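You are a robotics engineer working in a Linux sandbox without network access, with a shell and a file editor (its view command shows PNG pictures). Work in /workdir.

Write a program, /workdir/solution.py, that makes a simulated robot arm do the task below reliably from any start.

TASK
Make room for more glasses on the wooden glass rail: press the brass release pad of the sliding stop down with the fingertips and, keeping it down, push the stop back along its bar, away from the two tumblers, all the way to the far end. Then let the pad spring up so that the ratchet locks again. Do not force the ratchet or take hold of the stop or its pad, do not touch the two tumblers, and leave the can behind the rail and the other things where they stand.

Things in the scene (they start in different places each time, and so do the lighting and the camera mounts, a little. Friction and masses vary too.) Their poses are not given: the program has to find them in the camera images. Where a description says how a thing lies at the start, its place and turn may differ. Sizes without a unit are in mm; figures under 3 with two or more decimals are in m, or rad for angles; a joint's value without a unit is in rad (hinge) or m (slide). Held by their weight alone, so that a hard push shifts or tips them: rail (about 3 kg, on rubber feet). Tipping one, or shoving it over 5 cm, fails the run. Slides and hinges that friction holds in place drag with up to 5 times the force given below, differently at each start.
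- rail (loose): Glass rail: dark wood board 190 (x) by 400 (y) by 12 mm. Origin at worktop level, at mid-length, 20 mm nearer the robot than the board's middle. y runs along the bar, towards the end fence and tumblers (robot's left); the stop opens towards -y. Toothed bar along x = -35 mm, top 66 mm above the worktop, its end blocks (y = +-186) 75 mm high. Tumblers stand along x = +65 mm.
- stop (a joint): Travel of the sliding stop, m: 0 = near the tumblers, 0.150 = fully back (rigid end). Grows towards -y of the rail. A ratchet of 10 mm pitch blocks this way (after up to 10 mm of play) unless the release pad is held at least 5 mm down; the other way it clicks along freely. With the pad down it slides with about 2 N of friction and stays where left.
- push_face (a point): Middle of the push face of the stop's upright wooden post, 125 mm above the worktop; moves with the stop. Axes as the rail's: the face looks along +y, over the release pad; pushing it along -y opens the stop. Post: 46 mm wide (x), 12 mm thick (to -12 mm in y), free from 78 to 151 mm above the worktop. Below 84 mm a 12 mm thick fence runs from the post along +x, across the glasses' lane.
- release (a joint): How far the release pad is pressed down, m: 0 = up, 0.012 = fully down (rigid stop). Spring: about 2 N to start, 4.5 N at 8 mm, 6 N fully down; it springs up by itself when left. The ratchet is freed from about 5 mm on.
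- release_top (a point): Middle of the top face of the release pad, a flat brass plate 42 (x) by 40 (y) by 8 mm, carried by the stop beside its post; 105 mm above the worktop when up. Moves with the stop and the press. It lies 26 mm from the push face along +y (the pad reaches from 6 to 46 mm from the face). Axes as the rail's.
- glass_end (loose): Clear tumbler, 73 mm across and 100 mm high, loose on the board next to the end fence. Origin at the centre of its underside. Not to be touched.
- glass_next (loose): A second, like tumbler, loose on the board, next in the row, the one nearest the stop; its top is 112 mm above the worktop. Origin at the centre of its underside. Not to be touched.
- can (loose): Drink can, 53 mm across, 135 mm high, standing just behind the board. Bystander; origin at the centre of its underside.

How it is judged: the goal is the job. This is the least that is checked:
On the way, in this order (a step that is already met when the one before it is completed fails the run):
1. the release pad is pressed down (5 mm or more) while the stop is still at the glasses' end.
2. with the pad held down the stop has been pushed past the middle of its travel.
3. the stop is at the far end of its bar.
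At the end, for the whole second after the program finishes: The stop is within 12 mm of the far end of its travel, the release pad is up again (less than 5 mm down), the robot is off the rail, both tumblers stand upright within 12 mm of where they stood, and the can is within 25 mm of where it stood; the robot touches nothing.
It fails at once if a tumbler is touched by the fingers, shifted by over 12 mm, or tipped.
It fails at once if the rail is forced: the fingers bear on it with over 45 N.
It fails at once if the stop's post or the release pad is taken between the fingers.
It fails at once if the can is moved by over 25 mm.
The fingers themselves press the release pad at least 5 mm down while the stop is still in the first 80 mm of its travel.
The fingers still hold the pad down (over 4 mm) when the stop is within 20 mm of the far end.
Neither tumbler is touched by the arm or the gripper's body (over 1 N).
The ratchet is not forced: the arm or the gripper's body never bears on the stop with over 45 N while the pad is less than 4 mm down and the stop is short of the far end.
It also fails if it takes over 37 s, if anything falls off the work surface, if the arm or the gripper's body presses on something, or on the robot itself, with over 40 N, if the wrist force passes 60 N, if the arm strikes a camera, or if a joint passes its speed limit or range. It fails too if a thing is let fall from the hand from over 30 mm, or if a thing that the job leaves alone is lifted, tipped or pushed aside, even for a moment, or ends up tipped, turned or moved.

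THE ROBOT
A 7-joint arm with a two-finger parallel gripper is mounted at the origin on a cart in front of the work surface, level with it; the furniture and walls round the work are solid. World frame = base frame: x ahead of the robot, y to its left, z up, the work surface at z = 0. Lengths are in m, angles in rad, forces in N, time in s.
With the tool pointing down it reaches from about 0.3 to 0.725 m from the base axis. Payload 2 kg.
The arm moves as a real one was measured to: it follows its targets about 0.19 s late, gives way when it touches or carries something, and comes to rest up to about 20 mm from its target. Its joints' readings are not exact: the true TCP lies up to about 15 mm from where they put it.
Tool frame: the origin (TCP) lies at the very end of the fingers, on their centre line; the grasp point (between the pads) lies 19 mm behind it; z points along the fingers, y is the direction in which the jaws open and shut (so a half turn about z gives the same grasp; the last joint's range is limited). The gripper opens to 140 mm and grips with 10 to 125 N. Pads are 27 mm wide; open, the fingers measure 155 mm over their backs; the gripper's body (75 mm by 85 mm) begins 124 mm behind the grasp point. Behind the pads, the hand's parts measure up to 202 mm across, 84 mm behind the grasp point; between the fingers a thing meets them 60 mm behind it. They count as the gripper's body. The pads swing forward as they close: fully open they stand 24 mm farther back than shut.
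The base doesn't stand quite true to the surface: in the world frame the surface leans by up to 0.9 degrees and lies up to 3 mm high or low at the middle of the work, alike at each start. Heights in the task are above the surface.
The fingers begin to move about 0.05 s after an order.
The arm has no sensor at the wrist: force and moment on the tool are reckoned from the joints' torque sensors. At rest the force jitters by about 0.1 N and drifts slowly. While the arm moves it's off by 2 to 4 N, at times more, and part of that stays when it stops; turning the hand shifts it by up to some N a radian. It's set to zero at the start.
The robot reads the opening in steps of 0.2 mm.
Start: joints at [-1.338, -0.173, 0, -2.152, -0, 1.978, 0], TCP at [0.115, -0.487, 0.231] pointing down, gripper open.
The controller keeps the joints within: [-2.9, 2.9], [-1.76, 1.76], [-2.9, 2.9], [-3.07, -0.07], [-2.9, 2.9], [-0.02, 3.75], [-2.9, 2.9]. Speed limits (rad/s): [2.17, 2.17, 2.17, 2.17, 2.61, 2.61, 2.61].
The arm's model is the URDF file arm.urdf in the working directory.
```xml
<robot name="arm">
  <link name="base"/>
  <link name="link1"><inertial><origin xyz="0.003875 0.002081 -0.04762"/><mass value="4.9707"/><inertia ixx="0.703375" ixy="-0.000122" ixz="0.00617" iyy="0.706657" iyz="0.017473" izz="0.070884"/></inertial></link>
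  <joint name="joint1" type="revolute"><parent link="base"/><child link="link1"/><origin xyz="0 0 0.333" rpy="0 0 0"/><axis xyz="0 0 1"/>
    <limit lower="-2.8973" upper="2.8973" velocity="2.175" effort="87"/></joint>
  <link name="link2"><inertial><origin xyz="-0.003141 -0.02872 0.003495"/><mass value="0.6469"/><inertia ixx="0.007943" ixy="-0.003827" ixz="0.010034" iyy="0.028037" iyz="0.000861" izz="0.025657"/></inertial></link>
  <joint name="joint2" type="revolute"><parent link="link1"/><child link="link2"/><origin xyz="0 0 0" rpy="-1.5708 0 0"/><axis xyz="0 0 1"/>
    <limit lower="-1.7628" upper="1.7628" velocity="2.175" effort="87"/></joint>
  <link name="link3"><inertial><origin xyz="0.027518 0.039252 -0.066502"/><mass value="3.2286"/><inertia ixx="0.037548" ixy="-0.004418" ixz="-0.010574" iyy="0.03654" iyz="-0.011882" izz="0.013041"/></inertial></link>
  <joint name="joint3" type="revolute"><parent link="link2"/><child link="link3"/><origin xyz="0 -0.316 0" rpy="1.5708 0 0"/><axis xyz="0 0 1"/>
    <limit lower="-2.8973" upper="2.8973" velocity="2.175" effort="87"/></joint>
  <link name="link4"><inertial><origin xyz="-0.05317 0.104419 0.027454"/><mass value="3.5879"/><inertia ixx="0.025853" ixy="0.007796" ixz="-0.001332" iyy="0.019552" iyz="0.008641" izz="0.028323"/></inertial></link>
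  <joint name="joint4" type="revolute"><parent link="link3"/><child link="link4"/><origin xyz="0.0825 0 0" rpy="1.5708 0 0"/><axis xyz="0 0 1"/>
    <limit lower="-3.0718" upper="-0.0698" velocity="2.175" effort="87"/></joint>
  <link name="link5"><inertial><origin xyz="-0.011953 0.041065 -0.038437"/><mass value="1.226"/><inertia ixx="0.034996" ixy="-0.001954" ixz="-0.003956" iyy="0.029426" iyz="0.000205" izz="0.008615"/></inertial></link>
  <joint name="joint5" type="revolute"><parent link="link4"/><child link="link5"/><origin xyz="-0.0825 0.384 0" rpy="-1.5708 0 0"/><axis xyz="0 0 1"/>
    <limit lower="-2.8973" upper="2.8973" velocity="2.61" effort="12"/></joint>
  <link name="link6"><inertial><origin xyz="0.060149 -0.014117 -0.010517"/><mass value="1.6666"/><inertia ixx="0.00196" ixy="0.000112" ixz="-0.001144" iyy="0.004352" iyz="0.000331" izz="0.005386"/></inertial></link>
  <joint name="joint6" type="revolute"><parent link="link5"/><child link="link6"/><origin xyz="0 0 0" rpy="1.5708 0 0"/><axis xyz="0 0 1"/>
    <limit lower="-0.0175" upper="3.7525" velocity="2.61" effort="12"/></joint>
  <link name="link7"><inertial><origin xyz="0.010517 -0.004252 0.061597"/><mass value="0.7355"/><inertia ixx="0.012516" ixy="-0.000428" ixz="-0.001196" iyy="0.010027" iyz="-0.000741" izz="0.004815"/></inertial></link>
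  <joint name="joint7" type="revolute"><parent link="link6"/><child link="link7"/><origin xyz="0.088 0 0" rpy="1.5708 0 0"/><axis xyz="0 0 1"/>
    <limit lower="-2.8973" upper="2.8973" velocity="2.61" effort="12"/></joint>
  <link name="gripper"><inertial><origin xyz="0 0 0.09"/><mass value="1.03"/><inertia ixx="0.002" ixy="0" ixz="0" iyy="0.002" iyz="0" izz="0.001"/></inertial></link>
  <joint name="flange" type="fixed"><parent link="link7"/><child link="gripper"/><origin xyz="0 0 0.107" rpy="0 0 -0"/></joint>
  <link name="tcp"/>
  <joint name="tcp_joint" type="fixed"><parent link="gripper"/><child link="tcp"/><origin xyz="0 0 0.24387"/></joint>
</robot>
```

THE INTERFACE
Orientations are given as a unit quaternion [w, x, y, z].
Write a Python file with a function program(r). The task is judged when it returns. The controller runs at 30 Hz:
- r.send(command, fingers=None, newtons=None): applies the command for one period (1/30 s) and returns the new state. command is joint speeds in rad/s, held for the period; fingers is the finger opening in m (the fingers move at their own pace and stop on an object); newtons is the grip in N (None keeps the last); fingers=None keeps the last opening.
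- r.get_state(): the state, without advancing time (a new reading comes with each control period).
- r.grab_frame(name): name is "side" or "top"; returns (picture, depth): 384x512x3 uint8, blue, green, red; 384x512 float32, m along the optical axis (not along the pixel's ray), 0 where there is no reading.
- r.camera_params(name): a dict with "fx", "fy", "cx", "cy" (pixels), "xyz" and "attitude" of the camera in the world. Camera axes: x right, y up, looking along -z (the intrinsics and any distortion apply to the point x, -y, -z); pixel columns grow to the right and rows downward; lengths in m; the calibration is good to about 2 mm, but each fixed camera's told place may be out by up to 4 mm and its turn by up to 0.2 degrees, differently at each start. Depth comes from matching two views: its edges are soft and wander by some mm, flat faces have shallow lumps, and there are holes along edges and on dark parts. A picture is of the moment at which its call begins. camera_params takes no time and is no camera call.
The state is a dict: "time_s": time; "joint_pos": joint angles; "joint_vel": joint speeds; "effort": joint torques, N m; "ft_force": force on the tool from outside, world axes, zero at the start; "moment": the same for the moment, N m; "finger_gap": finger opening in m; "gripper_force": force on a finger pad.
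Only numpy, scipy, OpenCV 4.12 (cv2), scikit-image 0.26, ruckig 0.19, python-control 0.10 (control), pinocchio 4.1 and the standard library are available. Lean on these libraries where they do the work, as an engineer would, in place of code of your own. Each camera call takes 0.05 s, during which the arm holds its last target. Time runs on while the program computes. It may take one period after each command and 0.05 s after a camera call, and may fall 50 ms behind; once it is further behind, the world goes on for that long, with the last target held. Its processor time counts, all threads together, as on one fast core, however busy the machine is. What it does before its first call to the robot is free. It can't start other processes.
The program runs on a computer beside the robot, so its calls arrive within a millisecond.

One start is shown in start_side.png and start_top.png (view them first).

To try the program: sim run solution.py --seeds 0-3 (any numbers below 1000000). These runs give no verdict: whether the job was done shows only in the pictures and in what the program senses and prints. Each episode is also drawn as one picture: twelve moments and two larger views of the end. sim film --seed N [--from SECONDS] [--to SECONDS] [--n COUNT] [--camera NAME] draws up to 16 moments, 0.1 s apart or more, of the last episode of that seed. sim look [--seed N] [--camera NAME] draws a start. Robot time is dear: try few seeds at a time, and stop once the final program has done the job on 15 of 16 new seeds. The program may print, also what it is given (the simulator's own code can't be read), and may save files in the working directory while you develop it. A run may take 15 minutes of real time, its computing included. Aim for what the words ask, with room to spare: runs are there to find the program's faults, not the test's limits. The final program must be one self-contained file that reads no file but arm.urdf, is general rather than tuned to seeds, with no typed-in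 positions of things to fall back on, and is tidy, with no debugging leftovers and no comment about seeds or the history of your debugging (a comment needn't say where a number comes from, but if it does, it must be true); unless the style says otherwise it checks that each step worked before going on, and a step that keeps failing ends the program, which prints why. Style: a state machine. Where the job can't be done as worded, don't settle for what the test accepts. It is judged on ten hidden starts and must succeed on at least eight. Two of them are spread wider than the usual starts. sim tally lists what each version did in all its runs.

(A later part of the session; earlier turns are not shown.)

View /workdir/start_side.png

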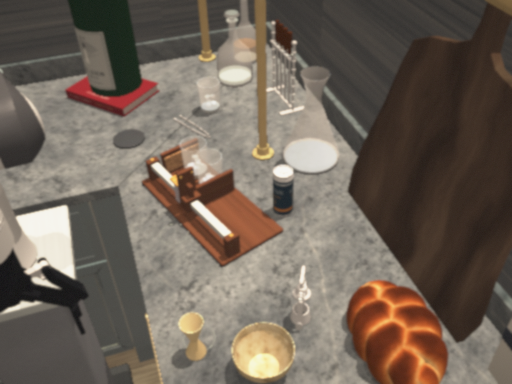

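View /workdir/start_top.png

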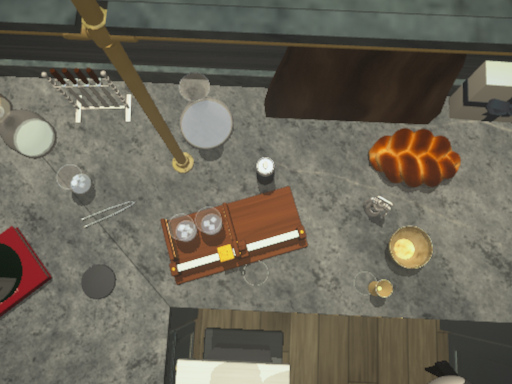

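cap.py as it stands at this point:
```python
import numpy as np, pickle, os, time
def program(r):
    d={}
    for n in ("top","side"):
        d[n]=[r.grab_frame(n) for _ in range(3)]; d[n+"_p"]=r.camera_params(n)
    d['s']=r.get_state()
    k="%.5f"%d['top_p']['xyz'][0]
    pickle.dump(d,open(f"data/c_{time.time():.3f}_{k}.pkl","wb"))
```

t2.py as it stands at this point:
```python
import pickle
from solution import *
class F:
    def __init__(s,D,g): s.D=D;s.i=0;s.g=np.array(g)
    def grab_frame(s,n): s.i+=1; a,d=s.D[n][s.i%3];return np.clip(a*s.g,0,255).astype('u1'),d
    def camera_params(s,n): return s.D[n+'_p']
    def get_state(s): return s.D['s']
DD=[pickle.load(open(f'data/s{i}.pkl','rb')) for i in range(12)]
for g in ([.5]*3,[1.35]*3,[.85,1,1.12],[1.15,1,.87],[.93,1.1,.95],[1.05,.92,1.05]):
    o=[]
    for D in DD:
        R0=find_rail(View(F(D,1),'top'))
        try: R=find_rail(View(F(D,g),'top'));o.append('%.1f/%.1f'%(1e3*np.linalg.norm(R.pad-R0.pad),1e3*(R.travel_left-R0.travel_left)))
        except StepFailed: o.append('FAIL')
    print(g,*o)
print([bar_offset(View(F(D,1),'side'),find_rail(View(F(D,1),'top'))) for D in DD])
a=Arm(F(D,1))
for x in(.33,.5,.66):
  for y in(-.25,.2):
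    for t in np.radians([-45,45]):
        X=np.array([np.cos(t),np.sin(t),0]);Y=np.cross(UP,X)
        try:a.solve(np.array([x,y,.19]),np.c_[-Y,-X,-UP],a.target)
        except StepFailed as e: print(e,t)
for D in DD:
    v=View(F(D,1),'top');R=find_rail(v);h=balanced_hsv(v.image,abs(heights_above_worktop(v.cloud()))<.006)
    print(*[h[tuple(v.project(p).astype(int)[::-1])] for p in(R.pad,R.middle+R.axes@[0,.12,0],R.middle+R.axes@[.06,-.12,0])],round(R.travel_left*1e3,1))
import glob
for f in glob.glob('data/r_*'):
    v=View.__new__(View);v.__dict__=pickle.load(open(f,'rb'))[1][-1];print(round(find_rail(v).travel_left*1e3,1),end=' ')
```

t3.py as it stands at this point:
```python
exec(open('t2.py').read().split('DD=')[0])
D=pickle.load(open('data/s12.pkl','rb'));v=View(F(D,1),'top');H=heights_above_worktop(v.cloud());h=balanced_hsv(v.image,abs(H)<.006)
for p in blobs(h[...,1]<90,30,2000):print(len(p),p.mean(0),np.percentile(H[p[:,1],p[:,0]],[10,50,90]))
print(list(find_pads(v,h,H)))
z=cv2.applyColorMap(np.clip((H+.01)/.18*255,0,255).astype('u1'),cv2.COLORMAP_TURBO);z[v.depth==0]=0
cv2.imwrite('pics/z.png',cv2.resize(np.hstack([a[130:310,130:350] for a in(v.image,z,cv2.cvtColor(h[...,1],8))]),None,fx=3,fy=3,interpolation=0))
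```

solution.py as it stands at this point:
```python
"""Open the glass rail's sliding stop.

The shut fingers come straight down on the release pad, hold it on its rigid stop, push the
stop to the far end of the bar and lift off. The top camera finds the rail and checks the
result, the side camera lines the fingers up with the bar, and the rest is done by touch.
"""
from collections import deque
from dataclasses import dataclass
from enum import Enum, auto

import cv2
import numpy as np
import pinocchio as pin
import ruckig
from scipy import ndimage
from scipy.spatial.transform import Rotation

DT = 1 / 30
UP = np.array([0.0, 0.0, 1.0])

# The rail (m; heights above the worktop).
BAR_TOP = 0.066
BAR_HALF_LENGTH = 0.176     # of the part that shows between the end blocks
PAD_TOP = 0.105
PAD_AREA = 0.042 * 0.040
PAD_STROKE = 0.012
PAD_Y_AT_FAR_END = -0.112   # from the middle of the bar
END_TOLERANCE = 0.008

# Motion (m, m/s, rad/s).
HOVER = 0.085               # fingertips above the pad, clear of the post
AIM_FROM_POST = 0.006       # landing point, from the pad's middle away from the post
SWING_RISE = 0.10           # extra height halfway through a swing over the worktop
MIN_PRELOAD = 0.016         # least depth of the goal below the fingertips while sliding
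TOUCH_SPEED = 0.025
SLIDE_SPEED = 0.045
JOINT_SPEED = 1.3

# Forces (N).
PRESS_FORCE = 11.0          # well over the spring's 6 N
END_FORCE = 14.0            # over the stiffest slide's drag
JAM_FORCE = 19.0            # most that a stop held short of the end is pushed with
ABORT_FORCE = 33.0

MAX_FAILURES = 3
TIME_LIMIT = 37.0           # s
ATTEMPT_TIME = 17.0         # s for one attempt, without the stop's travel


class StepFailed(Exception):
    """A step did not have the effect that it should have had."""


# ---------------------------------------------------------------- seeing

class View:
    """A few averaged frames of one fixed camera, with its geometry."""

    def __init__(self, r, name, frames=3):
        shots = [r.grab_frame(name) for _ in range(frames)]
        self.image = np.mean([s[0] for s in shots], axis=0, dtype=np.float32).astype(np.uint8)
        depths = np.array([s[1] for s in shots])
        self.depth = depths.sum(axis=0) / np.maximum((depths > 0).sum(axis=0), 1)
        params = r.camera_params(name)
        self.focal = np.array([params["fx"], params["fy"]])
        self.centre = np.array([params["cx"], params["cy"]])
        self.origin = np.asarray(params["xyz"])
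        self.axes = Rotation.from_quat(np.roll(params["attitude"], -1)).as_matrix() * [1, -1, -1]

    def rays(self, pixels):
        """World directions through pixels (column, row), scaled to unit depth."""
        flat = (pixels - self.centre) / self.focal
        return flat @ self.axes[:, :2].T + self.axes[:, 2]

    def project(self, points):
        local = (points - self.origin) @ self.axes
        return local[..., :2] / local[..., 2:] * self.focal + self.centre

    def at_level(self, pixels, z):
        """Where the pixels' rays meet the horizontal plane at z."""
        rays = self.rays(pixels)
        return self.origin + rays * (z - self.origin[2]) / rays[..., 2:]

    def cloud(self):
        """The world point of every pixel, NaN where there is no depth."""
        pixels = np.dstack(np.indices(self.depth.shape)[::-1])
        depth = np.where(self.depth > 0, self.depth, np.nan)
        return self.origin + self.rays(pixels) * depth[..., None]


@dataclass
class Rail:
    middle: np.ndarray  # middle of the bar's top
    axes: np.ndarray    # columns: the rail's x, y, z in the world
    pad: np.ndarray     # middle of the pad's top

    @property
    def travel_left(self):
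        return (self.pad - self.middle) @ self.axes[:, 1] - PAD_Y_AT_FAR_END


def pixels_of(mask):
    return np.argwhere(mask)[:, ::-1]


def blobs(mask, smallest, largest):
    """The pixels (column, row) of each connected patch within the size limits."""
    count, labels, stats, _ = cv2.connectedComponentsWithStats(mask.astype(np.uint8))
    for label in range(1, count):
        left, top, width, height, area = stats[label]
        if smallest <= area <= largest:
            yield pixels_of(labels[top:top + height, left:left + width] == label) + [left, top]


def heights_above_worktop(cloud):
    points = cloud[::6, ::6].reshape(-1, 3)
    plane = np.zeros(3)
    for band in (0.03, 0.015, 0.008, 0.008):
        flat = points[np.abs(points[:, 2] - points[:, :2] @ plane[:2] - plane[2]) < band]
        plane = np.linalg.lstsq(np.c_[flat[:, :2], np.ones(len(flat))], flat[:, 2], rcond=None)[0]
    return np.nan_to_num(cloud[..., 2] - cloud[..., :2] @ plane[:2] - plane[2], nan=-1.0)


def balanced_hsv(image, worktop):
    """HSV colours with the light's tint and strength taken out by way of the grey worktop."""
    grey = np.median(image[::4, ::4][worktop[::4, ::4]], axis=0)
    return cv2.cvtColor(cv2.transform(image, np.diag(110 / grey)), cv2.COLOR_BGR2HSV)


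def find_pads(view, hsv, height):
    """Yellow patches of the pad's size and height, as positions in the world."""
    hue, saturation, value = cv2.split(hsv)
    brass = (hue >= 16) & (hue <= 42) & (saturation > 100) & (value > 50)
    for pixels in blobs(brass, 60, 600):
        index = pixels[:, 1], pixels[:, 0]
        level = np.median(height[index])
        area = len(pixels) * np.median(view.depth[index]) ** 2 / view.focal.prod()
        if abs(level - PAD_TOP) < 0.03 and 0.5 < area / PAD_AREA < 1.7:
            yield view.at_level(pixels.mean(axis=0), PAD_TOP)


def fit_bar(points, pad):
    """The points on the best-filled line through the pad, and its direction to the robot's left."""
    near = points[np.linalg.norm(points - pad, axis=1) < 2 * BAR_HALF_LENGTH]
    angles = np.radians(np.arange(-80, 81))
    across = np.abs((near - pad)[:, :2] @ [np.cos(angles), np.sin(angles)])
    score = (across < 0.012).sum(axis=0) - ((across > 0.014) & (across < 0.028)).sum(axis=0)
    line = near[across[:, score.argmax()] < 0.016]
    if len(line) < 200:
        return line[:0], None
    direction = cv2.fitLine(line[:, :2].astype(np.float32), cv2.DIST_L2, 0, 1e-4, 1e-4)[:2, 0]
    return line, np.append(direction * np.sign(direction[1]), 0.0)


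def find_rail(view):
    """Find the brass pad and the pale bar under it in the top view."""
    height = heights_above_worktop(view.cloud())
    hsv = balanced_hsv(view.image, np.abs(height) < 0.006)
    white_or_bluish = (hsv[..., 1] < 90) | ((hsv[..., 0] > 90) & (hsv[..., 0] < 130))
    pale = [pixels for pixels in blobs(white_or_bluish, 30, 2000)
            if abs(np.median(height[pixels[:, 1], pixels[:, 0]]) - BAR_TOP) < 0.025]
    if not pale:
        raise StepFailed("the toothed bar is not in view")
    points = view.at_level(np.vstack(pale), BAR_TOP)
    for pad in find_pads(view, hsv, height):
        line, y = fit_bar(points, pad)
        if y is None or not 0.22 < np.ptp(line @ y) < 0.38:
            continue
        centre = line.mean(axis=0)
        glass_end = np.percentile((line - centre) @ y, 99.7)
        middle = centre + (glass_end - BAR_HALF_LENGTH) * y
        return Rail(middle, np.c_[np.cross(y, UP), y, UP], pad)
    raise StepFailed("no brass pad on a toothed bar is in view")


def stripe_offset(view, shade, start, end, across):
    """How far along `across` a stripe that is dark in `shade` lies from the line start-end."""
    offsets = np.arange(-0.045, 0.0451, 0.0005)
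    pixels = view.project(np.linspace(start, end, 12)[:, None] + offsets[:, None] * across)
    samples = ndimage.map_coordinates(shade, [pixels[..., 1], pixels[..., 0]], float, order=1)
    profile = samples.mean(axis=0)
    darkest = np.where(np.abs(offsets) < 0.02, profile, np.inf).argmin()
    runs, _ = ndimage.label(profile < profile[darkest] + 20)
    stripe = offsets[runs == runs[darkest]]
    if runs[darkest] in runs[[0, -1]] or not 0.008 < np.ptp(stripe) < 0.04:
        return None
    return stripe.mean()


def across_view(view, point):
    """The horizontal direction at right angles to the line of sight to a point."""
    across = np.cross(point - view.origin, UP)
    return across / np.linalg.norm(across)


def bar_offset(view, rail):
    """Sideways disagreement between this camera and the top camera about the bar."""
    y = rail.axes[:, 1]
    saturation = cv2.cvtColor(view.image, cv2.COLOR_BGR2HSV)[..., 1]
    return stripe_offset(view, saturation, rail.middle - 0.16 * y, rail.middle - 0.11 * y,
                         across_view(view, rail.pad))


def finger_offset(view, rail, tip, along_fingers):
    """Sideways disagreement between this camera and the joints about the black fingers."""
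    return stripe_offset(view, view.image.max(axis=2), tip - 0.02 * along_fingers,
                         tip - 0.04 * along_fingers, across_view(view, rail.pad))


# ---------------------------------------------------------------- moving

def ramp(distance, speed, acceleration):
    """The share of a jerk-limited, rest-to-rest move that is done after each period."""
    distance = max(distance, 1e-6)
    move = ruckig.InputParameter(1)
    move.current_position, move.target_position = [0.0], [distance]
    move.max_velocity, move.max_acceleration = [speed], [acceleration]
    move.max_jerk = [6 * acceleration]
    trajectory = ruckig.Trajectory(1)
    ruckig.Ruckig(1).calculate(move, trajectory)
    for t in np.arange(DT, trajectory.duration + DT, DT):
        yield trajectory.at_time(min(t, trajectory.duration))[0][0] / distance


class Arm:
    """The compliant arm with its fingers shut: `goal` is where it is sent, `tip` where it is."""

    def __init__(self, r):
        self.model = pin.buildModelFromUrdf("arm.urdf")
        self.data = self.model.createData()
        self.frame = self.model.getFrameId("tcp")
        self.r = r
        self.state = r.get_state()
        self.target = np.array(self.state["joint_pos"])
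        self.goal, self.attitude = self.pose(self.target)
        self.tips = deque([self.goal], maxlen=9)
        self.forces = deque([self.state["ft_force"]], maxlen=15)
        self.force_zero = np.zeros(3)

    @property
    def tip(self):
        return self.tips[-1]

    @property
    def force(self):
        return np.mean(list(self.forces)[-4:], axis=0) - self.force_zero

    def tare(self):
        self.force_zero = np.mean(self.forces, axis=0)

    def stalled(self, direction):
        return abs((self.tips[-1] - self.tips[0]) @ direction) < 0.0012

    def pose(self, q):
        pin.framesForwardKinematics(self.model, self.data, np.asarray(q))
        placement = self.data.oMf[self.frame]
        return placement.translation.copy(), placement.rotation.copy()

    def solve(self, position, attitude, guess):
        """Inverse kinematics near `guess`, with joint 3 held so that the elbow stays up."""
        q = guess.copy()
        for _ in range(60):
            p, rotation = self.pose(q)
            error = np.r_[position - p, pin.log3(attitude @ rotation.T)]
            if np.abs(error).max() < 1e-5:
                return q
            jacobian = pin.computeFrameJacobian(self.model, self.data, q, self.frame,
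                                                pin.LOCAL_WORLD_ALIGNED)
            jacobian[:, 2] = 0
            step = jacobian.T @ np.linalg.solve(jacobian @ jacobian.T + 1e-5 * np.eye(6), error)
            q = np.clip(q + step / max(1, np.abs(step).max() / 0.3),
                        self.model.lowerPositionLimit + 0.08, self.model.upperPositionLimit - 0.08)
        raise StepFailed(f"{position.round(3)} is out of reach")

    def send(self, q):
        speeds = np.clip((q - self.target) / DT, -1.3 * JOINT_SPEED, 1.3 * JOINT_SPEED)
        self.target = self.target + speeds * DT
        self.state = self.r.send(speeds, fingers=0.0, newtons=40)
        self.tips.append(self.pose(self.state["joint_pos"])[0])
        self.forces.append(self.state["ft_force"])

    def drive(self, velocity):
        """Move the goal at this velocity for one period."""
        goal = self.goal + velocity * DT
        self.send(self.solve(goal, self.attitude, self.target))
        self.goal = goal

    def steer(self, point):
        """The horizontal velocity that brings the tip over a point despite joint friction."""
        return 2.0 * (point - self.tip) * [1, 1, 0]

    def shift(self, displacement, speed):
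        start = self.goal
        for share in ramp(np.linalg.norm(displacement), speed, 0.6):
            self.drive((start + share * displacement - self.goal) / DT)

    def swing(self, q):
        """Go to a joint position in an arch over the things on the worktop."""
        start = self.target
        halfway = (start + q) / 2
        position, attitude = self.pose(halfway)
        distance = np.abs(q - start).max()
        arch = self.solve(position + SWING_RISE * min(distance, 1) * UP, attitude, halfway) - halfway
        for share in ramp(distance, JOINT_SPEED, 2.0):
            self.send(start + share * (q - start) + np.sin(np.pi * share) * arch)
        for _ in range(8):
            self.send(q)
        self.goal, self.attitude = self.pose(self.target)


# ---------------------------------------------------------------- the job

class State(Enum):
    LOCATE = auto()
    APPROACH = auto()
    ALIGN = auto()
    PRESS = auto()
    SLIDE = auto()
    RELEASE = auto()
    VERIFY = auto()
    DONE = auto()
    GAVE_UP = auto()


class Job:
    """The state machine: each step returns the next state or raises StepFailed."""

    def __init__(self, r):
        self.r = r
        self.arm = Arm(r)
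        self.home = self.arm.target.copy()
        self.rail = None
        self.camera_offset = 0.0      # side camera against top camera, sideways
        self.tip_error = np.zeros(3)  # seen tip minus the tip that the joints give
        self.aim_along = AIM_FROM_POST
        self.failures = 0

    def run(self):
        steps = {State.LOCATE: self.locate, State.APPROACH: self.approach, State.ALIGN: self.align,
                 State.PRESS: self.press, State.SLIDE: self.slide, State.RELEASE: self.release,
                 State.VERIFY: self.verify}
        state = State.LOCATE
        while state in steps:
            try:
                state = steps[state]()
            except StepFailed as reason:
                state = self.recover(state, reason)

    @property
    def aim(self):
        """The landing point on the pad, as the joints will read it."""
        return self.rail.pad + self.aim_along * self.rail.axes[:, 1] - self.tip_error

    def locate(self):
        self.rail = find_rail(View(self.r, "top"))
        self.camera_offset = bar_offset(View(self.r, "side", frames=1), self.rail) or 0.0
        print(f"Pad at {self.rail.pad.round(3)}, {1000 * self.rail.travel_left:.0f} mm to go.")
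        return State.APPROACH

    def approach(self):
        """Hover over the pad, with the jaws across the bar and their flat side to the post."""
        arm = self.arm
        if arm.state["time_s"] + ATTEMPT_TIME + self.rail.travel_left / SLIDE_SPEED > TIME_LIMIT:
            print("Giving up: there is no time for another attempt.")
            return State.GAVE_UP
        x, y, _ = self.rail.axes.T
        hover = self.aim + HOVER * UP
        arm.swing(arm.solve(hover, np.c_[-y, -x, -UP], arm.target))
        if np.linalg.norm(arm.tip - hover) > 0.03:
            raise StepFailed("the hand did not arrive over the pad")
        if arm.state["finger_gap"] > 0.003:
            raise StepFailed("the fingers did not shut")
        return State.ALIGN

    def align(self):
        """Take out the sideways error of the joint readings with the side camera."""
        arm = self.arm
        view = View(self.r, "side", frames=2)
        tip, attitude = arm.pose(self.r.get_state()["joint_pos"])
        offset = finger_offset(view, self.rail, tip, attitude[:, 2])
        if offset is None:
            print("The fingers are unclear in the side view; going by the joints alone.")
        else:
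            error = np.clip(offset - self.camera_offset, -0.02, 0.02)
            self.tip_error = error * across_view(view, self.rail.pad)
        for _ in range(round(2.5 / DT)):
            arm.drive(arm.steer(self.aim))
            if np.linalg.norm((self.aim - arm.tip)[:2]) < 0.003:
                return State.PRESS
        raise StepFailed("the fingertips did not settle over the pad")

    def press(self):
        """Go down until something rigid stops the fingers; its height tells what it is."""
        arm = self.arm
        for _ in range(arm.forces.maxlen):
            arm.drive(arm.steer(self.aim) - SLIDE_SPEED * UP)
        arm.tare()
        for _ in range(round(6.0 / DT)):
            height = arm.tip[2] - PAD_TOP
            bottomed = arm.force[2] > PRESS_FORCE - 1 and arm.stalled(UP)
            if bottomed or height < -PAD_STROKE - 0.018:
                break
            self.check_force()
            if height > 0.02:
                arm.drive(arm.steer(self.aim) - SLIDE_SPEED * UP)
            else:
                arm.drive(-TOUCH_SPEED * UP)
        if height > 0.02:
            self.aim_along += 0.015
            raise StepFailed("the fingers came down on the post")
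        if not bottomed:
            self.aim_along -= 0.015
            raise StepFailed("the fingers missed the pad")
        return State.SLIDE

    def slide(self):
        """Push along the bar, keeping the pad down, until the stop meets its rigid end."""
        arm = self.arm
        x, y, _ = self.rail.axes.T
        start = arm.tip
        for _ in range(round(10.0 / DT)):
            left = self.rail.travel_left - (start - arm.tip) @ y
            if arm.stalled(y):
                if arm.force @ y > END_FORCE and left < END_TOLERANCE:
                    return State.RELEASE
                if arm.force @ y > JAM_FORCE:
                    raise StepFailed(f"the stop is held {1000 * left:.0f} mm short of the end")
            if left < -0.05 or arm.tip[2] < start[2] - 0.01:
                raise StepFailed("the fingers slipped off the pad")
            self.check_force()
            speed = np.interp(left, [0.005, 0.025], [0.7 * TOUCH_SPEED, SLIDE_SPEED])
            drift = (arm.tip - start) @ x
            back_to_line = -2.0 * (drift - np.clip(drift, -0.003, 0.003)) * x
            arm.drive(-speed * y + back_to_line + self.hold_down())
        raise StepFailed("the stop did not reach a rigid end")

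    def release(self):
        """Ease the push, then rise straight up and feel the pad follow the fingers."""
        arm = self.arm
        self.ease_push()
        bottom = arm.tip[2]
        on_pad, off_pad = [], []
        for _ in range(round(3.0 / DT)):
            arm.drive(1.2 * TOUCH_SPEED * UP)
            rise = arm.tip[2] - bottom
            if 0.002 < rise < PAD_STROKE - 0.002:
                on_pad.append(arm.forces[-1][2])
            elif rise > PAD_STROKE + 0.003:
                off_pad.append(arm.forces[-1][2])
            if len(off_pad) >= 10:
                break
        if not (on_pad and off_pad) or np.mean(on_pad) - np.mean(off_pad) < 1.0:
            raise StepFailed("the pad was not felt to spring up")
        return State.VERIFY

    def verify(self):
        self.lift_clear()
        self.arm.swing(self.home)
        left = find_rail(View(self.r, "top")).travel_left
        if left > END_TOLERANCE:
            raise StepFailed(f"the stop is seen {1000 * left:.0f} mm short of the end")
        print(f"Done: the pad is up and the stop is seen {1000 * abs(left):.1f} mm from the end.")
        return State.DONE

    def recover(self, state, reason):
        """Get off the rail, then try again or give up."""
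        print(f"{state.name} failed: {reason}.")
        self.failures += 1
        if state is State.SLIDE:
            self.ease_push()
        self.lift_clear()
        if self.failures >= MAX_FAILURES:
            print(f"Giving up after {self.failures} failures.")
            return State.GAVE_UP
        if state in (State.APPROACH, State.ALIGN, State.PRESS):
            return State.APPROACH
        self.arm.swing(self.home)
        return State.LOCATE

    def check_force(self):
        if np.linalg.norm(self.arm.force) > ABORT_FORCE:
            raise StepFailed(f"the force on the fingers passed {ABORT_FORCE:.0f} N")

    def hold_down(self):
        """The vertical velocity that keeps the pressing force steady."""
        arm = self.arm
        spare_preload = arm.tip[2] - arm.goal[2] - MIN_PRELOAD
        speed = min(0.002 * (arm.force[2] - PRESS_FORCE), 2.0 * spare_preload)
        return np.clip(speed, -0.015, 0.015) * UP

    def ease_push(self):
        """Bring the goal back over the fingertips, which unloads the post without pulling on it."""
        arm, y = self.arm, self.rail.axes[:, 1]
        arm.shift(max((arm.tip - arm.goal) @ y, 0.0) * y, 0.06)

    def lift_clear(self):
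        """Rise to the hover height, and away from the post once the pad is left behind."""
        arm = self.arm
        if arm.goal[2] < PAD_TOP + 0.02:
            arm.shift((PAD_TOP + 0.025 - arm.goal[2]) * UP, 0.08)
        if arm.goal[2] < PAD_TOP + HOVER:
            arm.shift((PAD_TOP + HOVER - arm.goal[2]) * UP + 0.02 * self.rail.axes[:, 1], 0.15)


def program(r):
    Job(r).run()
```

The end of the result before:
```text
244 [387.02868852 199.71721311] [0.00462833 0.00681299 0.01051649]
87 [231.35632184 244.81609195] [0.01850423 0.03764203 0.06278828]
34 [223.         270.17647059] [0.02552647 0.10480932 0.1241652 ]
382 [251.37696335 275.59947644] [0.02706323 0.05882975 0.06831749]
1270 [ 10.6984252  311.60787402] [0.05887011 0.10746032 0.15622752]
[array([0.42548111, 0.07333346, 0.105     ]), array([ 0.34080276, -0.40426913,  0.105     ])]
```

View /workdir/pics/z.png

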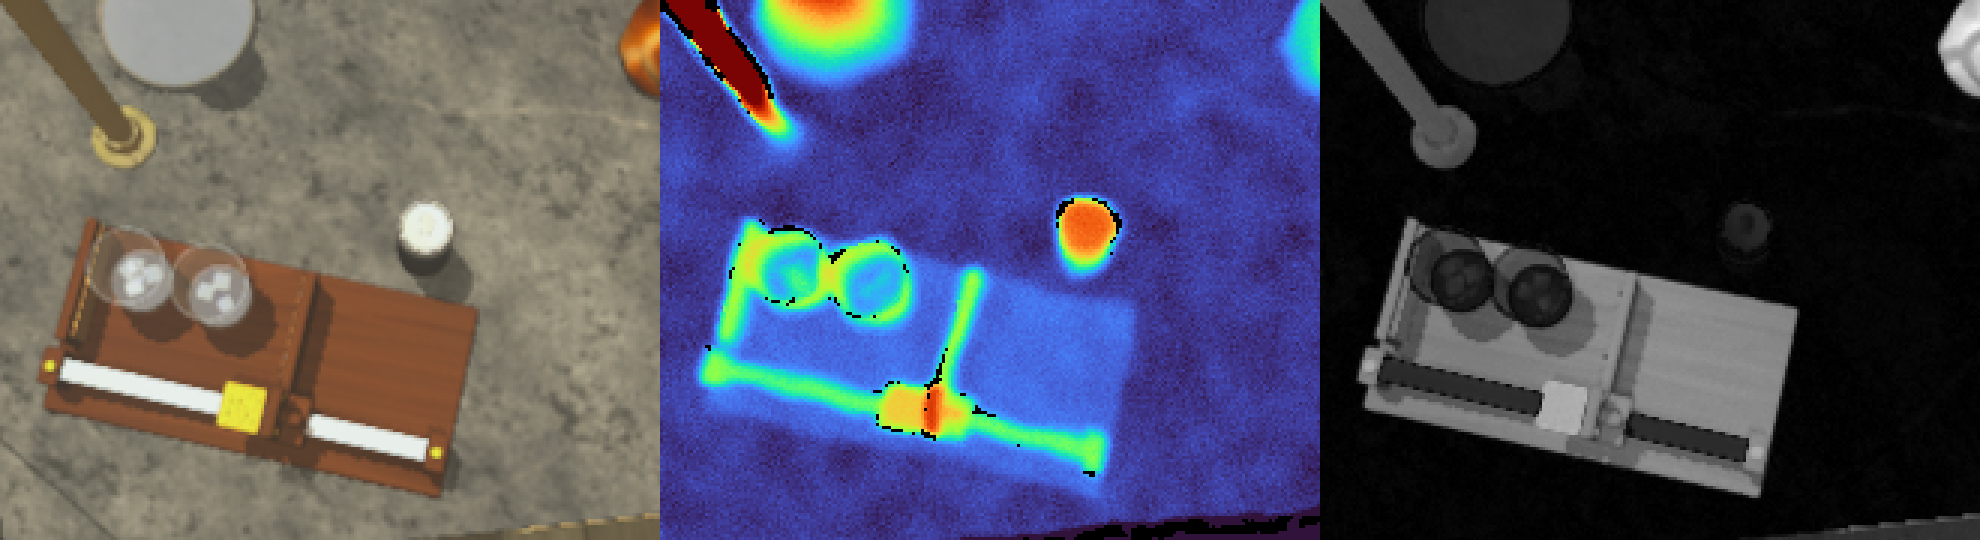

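```bash
cd /workdir; python - <<'E'
s=open('solution.py').read()
a=s.index("def find_rail");b=s.index("def stripe_offset")
s=s[:a]+'''def find_rail(view):
    """Find the brass pad and the pale bar under it in the top view."""
    height = heights_above_worktop(view.cloud())
    hsv = balanced_hsv(view.image, np.abs(height) < 0.006)
    pads = list(find_pads(view, hsv, height))
    for brightness in (95, 150):  # the first keeps a shaded bar, the second parts it from the worktop
        points = pale_points(view, hsv, height, brightness)
        for pad in pads:
            line, y = fit_bar(points, pad)
            if y is None or not 0.22 < np.ptp(line @ y) < 0.38:
                continue
            centre = line.mean(axis=0)
            glass_end = np.percentile((line - centre) @ y, 99.7)
            middle = centre + (glass_end - BAR_HALF_LENGTH) * y
            rail = Rail(middle, np.c_[np.cross(y, UP), y, UP], pad)
            if -0.02 < rail.travel_left < FULL_TRAVEL + 0.02:
                return rail
    raise StepFailed("no brass pad on a toothed bar is in view")


'''+s[b:]
s=s.replace("def fit_bar",'''def pale_points(view, hsv, height, brightness):
    """World points of the white or bluish patches at the height of the bar."""
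    hue, saturation, value = cv2.split(hsv)
    pale = ((saturation < 90) | ((hue > 90) & (hue < 130))) & (value > brightness)
    pale = cv2.morphologyEx(pale.astype(np.uint8), cv2.MORPH_OPEN, np.ones((3, 3), np.uint8))
    patches = [pixels for pixels in blobs(pale, 30, 2000)
               if abs(np.percentile(height[pixels[:, 1], pixels[:, 0]], 70) - BAR_TOP) < 0.025]
    return view.at_level(np.vstack([np.empty((0, 2)), *patches]), BAR_TOP)


def fit_bar''').replace("END_TOLERANCE = ","FULL_TRAVEL = 0.150\nEND_TOLERANCE = ")
open('solution.py','w').write(s)
E
sim run cap.py --seeds 200-223 >/dev/null; i=13; for f in data/c_*; do mv $f data/s$i.pkl; i=$((i+1)); done
cat > t4.py <<'E'
exec(open('t2.py').read().split('DD=')[0])
import glob
o=[]
for i in range(37):
    D=pickle.load(open(f'data/s{i}.pkl','rb'));v=View(F(D,1),'top');R=find_rail(v);h=balanced_hsv(v.image,abs(heights_above_worktop(v.cloud()))<.006)
    e=max(abs(find_rail(View(F(D,g),'top')).travel_left-R.travel_left) for g in ([.5]*3,[1.35]*3,[.85,1,1.12],[1.15,1,.87],[.93,1.1,.95]))
    print(i,*[h[tuple(v.project(p).astype(int)[::-1])] for p in(R.pad,R.middle+R.axes@[0,.12,0],R.middle+R.axes@[.06,-.12,0])],R.pad.round(2),'%.1f %.1f %.1f'%(R.travel_left*1e3,e*1e3,(R.pad-R.middle)@R.axes[:,0]*1e3),round((bar_offset(View(F(D,1),'side'),R) or np.nan)*1e3,1))
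    if i>=12:
        im=v.image.copy();c=v.project(R.middle+.04*R.axes[:,0]).astype(int)
        im=cv2.resize(im[c[1]-55:c[1]+55,c[0]-90:c[0]+90],None,fx=2,fy=2)
        for p in(R.pad,R.middle+.176*R.axes[:,1],R.middle-.176*R.axes[:,1]):cv2.circle(im,tuple(((v.project(p)-c+[90.5,55.5])*2).astype(int).tolist()),2,(255,0,0),-1)
        o.append(im)
cv2.imwrite('pics/z.png',np.vstack([np.hstack(o[i*5:i*5+5]) for i in range(5)]))
for f in glob.glob('data/r_*'):
    v=View.__new__(View);v.__dict__=pickle.load(open(f,'rb'))[1][-1];print(round(find_rail(v).travel_left*1e3,1),end=' ')
E
python t4.py
```

View /workdir/pics/z.png

```text
0 [ 23 190 239] [131   8 249] [ 12 156 108] [0.49 0.08 0.1 ] 114.5 0.2 -0.3 -4.0
1 [ 20 201 222] [ 36  12 218] [ 11 157 101] [0.57 0.07 0.1 ] 135.7 0.1 -0.7 2.3
2 [ 27 189 229] [120  13 241] [ 11 165 119] [0.44 0.   0.1 ] 124.7 0.2 -0.7 -2.2
3 [ 20 193 217] [120   2 242] [ 10 156 132] [ 0.55 -0.1   0.1 ] 143.1 0.3 -1.1 1.0
4 [ 29 186 188] [112  46 237] [ 11 167 125] [ 0.48 -0.01  0.1 ] 123.3 0.1 -0.7 4.3
5 [ 33 183 210] [111  56 248] [ 12 167 110] [0.52 0.01 0.1 ] 145.3 0.1 -0.5 -0.7
6 [ 28 167 197] [111  39 240] [ 11 152 126] [0.43 0.05 0.1 ] 107.1 0.1 -0.6 2.5
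7 [ 29 178 214] [110  32 255] [ 11 173 136] [0.48 0.1  0.1 ] 134.2 0.1 -0.6 -3.7
8 [ 29 186 191] [111  59 253] [ 10 171 118] [0.45 0.05 0.1 ] 113.0 0.1 -0.3 0.5
9 [ 27 187 213] [111  34 243] [ 10 171 125] [ 0.45 -0.    0.1 ] 118.1 0.1 -0.8 -9.5
10 [ 25 189 224] [116  15 239] [  9 138 107] [ 0.53 -0.02  0.1 ] 127.4 0.2 -0.4 -2.2
11 [ 22 199 229] [ 10   3 231] [ 12 162 126] [0.46 0.08 0.1 ] 142.7 0.3 -0.6 5.5
12 [ 30 172 205] [110  42 241] [ 10 138 113] [0.43 0.07 0.1 ] 108.4 0.1 -0.4 -0.5
13 [ 20 196 202] [117   9 255] [ 11 162 124] [0.49 0.04 0.1 ] 135.8 0.1 -0.5 -0.7
14 [ 32 161 219] [111  33 240] [ 11 169 124] [0.48 0.04 0.1 ] 120.3 0.1 -0.8 4.0
15 [ 21 195 237] [  0   9 230] [ 11 159 112] [ 0.55 -0.09  0.1 ] 135.5 0.2 1.0 4.5
16 [ 27 182 209] [ 98  28 231] [ 10 169 119] [ 0.5  -0.06  0.1 ] 124.2 0.1 -0.8 0.0
17 [ 20 198 213] [153  10 226] [ 11 164 123] [0.43 0.04 0.1 ] 146.7 0.1 -0.3 -5.2
18 [ 21 199 255] [175  16 190] [ 11 150  80] [ 0.49 -0.12  0.1 ] 131.3 0.1 -0.7 -0.2
19 [ 19 187 207] [105  13 238] [ 10 140 113] [ 0.44 -0.05  0.1 ] 112.5 0.2 -1.1 1.3
20 [ 21 201 236] [108  18 252] [ 11 166 118] [ 0.44 -0.05  0.1 ] 115.8 0.1 -1.1 -0.5
21 [ 21 189 209] [109  22 251] [ 13 166 114] [ 0.54 -0.05  0.1 ] 112.2 0.0 -0.6 6.5
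22 [ 20 185 230] [170   6 243] [ 10 142 111] [ 0.5  -0.01  0.1 ] 142.1 0.1 -0.9 4.0
23 [ 19 188 164] [162   6 222] [ 11 156 111] [0.47 0.09 0.1 ] 136.2 0.2 0.2 0.8
24 [ 27 190 221] [103  36 255] [ 11 172 117] [ 0.44 -0.05  0.1 ] 146.8 0.1 -0.4 1.5
25 [ 25 176 217] [104  31 244] [  9 145 116] [0.51 0.03 0.1 ] 130.7 0.1 -1.4 -4.2
26 [ 21 190 238] [  0  12 219] [ 10 145 120] [ 0.56 -0.05  0.1 ] 141.1 0.2 -0.9 -2.5
27 [ 29 166 209] [112  46 252] [ 10 141 121] [0.53 0.01 0.1 ] 127.8 0.1 -0.1 5.5
28 [ 26 198 233] [110  21 254] [ 11 166 129] [ 0.46 -0.16  0.1 ] 127.1 0.0 -0.3 6.0
29 [ 23 187 225] [103  25 255] [ 11 165 116] [ 0.54 -0.    0.1 ] 120.9 0.0 -1.2 -3.0
30 [ 23 200 229] [ 90   2 239] [ 12 162 113] [0.55 0.1  0.1 ] 133.4 0.1 -0.9 -8.7
31 [ 20 198 236] [114  10 243] [ 11 166 120] [0.51 0.05 0.1 ] 141.3 0.2 -0.8 1.8
32 [ 27 163 192] [111  56 250] [  9 133 128] [ 0.53 -0.    0.1 ] 139.8 0.0 -0.4 0.8
33 [ 24 189 216] [110  30 246] [ 11 141 121] [0.47 0.05 0.1 ] 134.9 0.0 -0.2 -4.7
34 [ 21 182 229] [ 38   9 238] [ 10 145 121] [ 0.59 -0.05  0.1 ] 134.2 0.1 -0.1 2.5
35 [ 25 171 221] [106  25 255] [ 10 141 114] [ 0.45 -0.1   0.1 ] 112.0 0.3 -0.5 -3.2
36 [ 21 192 215] [123  10 243] [ 12 157 109] [ 0.42 -0.05  0.1 ] 119.9 0.1 -0.2 0.5
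-1.2 -0.8 -1.4 0.9 0.1 -1.0 0.7 -0.2 0.2
```

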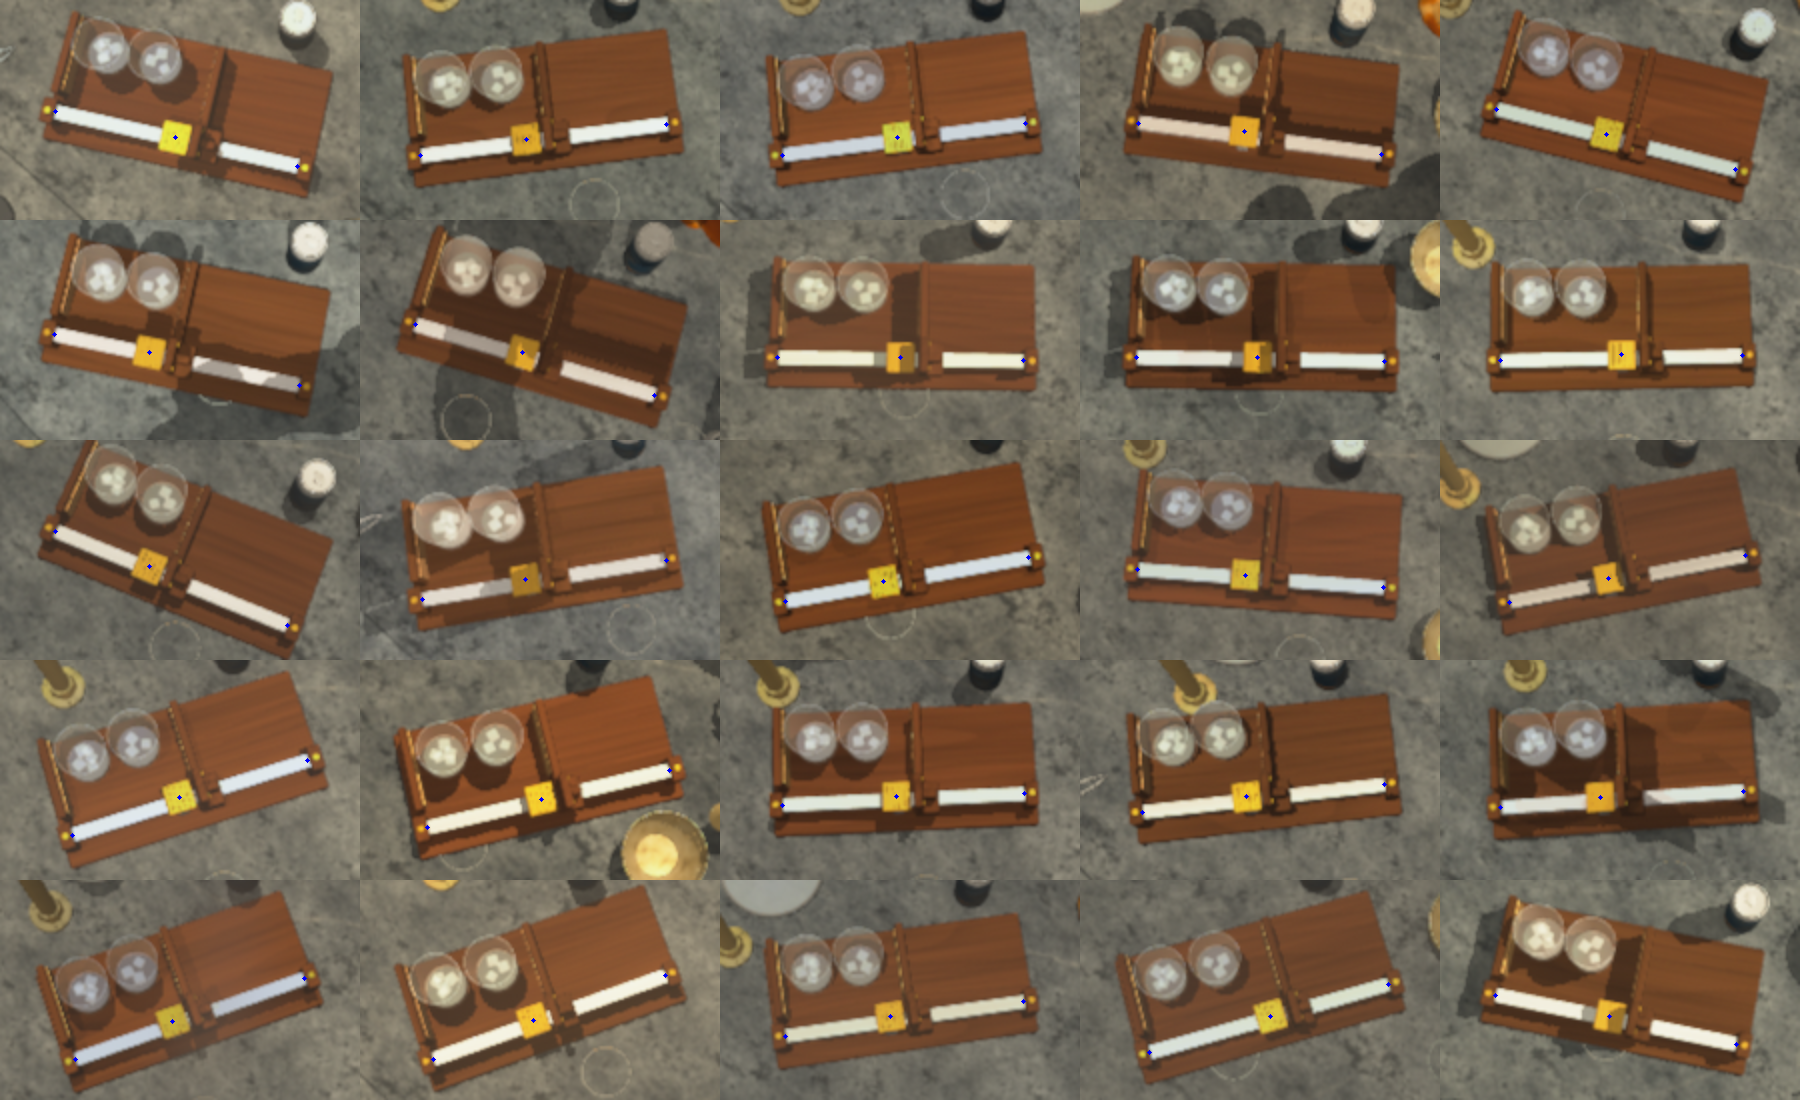

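```bash
cd /workdir; sim run solution.py --seeds 300-315 | grep -v "printed:"; sim tally
```

```text
seed 300: ran (18.48 s)
  peaks (forces smoothed over 0.04 s; joint_speed as a share of its limit): {'wrist_N': 21.24, 'joint_speed': 0.51}
    Pad at [ 0.43  -0.057  0.105], 118 mm to go.
    Done: the pad is up and the stop is seen 0.2 mm from the end.
seed 301: ran (18.88 s)
  peaks (forces smoothed over 0.04 s; joint_speed as a share of its limit): {'wrist_N': 19.86, 'joint_speed': 0.6}
    Pad at [ 0.554 -0.107  0.105], 113 mm to go.
    Done: the pad is up and the stop is seen 0.9 mm from the end.
seed 302: ran (19.48 s)
  peaks (forces smoothed over 0.04 s; joint_speed as a share of its limit): {'wrist_N': 20.22, 'joint_speed': 0.54}
    Pad at [0.486 0.089 0.105], 139 mm to go.
    Done: the pad is up and the stop is seen 0.8 mm from the end.
seed 303: ran (17.38 s)
  peaks (forces smoothed over 0.04 s; joint_speed as a share of its limit): {'wrist_N': 21.06, 'joint_speed': 0.5}
    Pad at [ 0.436 -0.069  0.105], 115 mm to go.
    Done: the pad is up and the stop is seen 0.4 mm from the end.
seed 304: ran (20.82 s)
  peaks (forces smoothed over 0.04 s; joint_speed as a share of its limit): {'wrist_N': 19.89, 'joint_speed': 0.55}
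    Pad at [0.486 0.014 0.105], 139 mm to go.
    Done: the pad is up and the stop is seen 0.7 mm from the end.
seed 305: ran (18.02 s)
  peaks (forces smoothed over 0.04 s; joint_speed as a share of its limit): {'wrist_N': 21.15, 'joint_speed': 0.52}
    Pad at [ 0.491 -0.056  0.105], 144 mm to go.
    Done: the pad is up and the stop is seen 0.9 mm from the end.
seed 306: ran (18.78 s)
  peaks (forces smoothed over 0.04 s; joint_speed as a share of its limit): {'wrist_N': 20.0, 'joint_speed': 0.61}
    Pad at [0.534 0.039 0.105], 109 mm to go.
    Done: the pad is up and the stop is seen 0.2 mm from the end.
seed 307: ran (17.95 s)
  peaks (forces smoothed over 0.04 s; joint_speed as a share of its limit): {'wrist_N': 18.92, 'joint_speed': 0.61}
    Pad at [0.54  0.047 0.105], 140 mm to go.
    Done: the pad is up and the stop is seen 0.9 mm from the end.
seed 308: ran (20.25 s)
  peaks (forces smoothed over 0.04 s; joint_speed as a share of its limit): {'wrist_N': 19.73, 'joint_speed': 0.52}
    Pad at [0.533 0.011 0.105], 137 mm to go.
    Done: the pad is up and the stop is seen 0.6 mm from the end.
seed 309: ran (19.32 s)
  peaks (forces smoothed over 0.04 s; joint_speed as a share of its limit): {'wrist_N': 21.32, 'joint_speed': 0.55}
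    Pad at [0.476 0.035 0.105], 136 mm to go.
    Done: the pad is up and the stop is seen 1.9 mm from the end.
seed 310: ran (18.85 s)
  peaks (forces smoothed over 0.04 s; joint_speed as a share of its limit): {'wrist_N': 18.65, 'joint_speed': 0.56}
    Pad at [ 0.576 -0.037  0.105], 138 mm to go.
    Done: the pad is up and the stop is seen 0.9 mm from the end.
seed 311: ran (17.82 s)
  peaks (forces smoothed over 0.04 s; joint_speed as a share of its limit): {'wrist_N': 20.88, 'joint_speed': 0.56}
    Pad at [ 0.439 -0.047  0.105], 141 mm to go.
    Done: the pad is up and the stop is seen 0.5 mm from the end.
seed 312: ran (20.08 s)
  peaks (forces smoothed over 0.04 s; joint_speed as a share of its limit): {'wrist_N': 18.31, 'joint_speed': 0.5}
    Pad at [0.468 0.094 0.105], 125 mm to go.
    Done: the pad is up and the stop is seen 0.1 mm from the end.
seed 313: ran (17.95 s)
  peaks (forces smoothed over 0.04 s; joint_speed as a share of its limit): {'wrist_N': 18.49, 'joint_speed': 0.51}
    Pad at [ 0.528 -0.051  0.105], 124 mm to go.
    Done: the pad is up and the stop is seen 0.1 mm from the end.
seed 314: ran (19.15 s)
  peaks (forces smoothed over 0.04 s; joint_speed as a share of its limit): {'wrist_N': 19.02, 'joint_speed': 0.53}
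    Pad at [ 0.523 -0.026  0.105], 143 mm to go.
    Done: the pad is up and the stop is seen 0.6 mm from the end.
seed 315: ran (17.92 s)
  peaks (forces smoothed over 0.04 s; joint_speed as a share of its limit): {'wrist_N': 21.21, 'joint_speed': 0.58}
    Pad at [ 0.433 -0.035  0.105], 108 mm to go.
    Done: the pad is up and the stop is seen 0.6 mm from the end.
seed 300 drawn, picture: /workdir/pics/film_73_300.png
seed 301 drawn, picture: /workdir/pics/film_73_301.png
seed 302 drawn, picture: /workdir/pics/film_73_302.png
seed 303 drawn, picture: /workdir/pics/film_73_303.png
seed 304 drawn, picture: /workdir/pics/film_73_304.png
seed 305 drawn, picture: /workdir/pics/film_73_305.png
seed 306 drawn, picture: /workdir/pics/film_73_306.png
seed 307 drawn, picture: /workdir/pics/film_73_307.png
seed 308 drawn, picture: /workdir/pics/film_73_308.png
seed 309 drawn, picture: /workdir/pics/film_73_309.png
seed 310 drawn, picture: /workdir/pics/film_73_310.png
seed 311 drawn, picture: /workdir/pics/film_73_311.png
seed 312 drawn, picture: /workdir/pics/film_73_312.png
seed 313 drawn, picture: /workdir/pics/film_73_313.png
seed 314 drawn, picture: /workdir/pics/film_73_314.png
seed 315 drawn, picture: /workdir/pics/film_73_315.png
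16 run
version 1, cap.py: 12 runs, on seeds 0-11; peak wrist force 0 N, highest fall 0 mm, largest shift of a thing to be left alone 0 mm
version 2, e1.py: 2 runs, on seeds 0-1; peak wrist force 18 N, highest fall 0 mm, largest shift of a thing to be left alone 0 mm
version 3, d.py: 3 runs, on seeds 0-2; peak wrist force 20 N, highest fall 0 mm, largest shift of a thing to be left alone 0 mm
version 4, d.py: 5 runs, on seeds 2-6; peak wrist force 24 N, highest fall 0 mm, largest shift of a thing to be left alone 0 mm
version 5, f1.py: 1 runs, on seeds 7; peak wrist force 22 N, highest fall 0 mm, largest shift of a thing to be left alone 0 mm
version 6, f2.py: 1 runs, on seeds 8; peak wrist force 20 N, highest fall 0 mm, largest shift of a thing to be left alone 0 mm
version 7, solution.py: 8 runs, on seeds 100-107; peak wrist force 21 N, highest fall 0 mm, largest shift of a thing to be left alone 0 mm
version 8, cap.py: 25 runs, on seeds 100,200-223; peak wrist force 0 N, highest fall 0 mm, largest shift of a thing to be left alone 0 mm
version 9, solution.py as it stands: 16 runs, on seeds 300-315; peak wrist force 21 N, highest fall 0 mm, largest shift of a thing to be left alone 0 mm
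```

View /workdir/pics/film_73_304.png

```bash
cd /workdir; mkdir -p dev; mv a.py b.py arm.py cap.py d.py dbg.py e1.py f1.py f2.py per.py t*.py v*.py data dev/; grep -n -i -E "dbg|seed|pickle|open\(" solution.py; grep -n "print(" solution.py; sed -n 1,55p solution.py; ls
```

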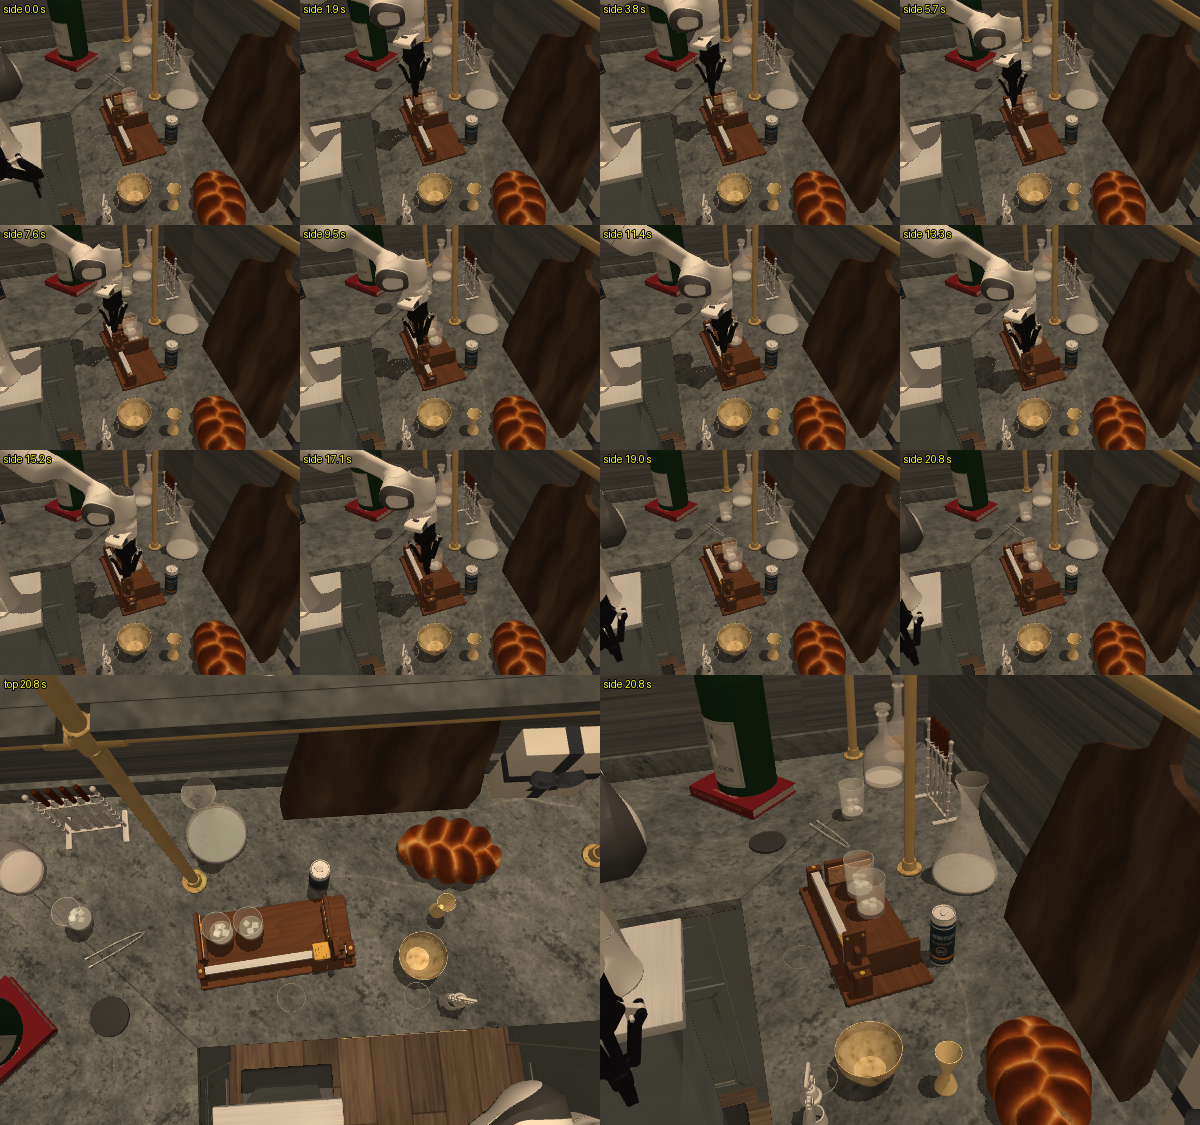

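```text
367:        print(f"Pad at {self.rail.pad.round(3)}, {1000 * self.rail.travel_left:.0f} mm to go.")
374:            print("Giving up: there is no time for another attempt.")
392:            print("The fingers are unclear in the side view; going by the joints alone.")
472:        print(f"Done: the pad is up and the stop is seen {1000 * abs(left):.1f} mm from the end.")
477:        print(f"{state.name} failed: {reason}.")
483:            print(f"Giving up after {self.failures} failures.")
"""Open the glass rail's sliding stop.

The shut fingers come straight down on the release pad, hold it on its rigid stop, push the
stop to the far end of the bar and lift off. The top camera finds the rail and checks the
result, the side camera lines the fingers up with the bar, and the rest is done by touch.
"""
from collections import deque
from dataclasses import dataclass
from enum import Enum, auto

import cv2
import numpy as np
import pinocchio as pin
import ruckig
from scipy import ndimage
from scipy.spatial.transform import Rotation

DT = 1 / 30
UP = np.array([0.0, 0.0, 1.0])

# The rail (m; heights above the worktop).
BAR_TOP = 0.066
BAR_HALF_LENGTH = 0.176     # of the part that shows between the end blocks
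PAD_TOP = 0.105
PAD_AREA = 0.042 * 0.040
PAD_STROKE = 0.012
PAD_Y_AT_FAR_END = -0.112   # from the middle of the bar
FULL_TRAVEL = 0.150
END_TOLERANCE = 0.008

# Motion (m, m/s, rad/s).
HOVER = 0.085               # fingertips above the pad, clear of the post
AIM_FROM_POST = 0.006       # landing point, from the pad's middle away from the post
SWING_RISE = 0.10           # extra height halfway through a swing over the worktop
MIN_PRELOAD = 0.016         # least depth of the goal below the fingertips while sliding
TOUCH_SPEED = 0.025
SLIDE_SPEED = 0.045
JOINT_SPEED = 1.3

# Forces (N).
PRESS_FORCE = 11.0          # well over the spring's 6 N
END_FORCE = 14.0            # over the stiffest slide's drag
JAM_FORCE = 19.0            # most that a stop held short of the end is pushed with
ABORT_FORCE = 33.0

MAX_FAILURES = 3
TIME_LIMIT = 37.0           # s
ATTEMPT_TIME = 17.0         # s for one attempt, without the stop's travel


class StepFailed(Exception):
    """A step did not have the effect that it should have had."""


# ---------------------------------------------------------------- seeing
arm.urdf
dev
pics
solution.py
start_side.png
start_top.png
```

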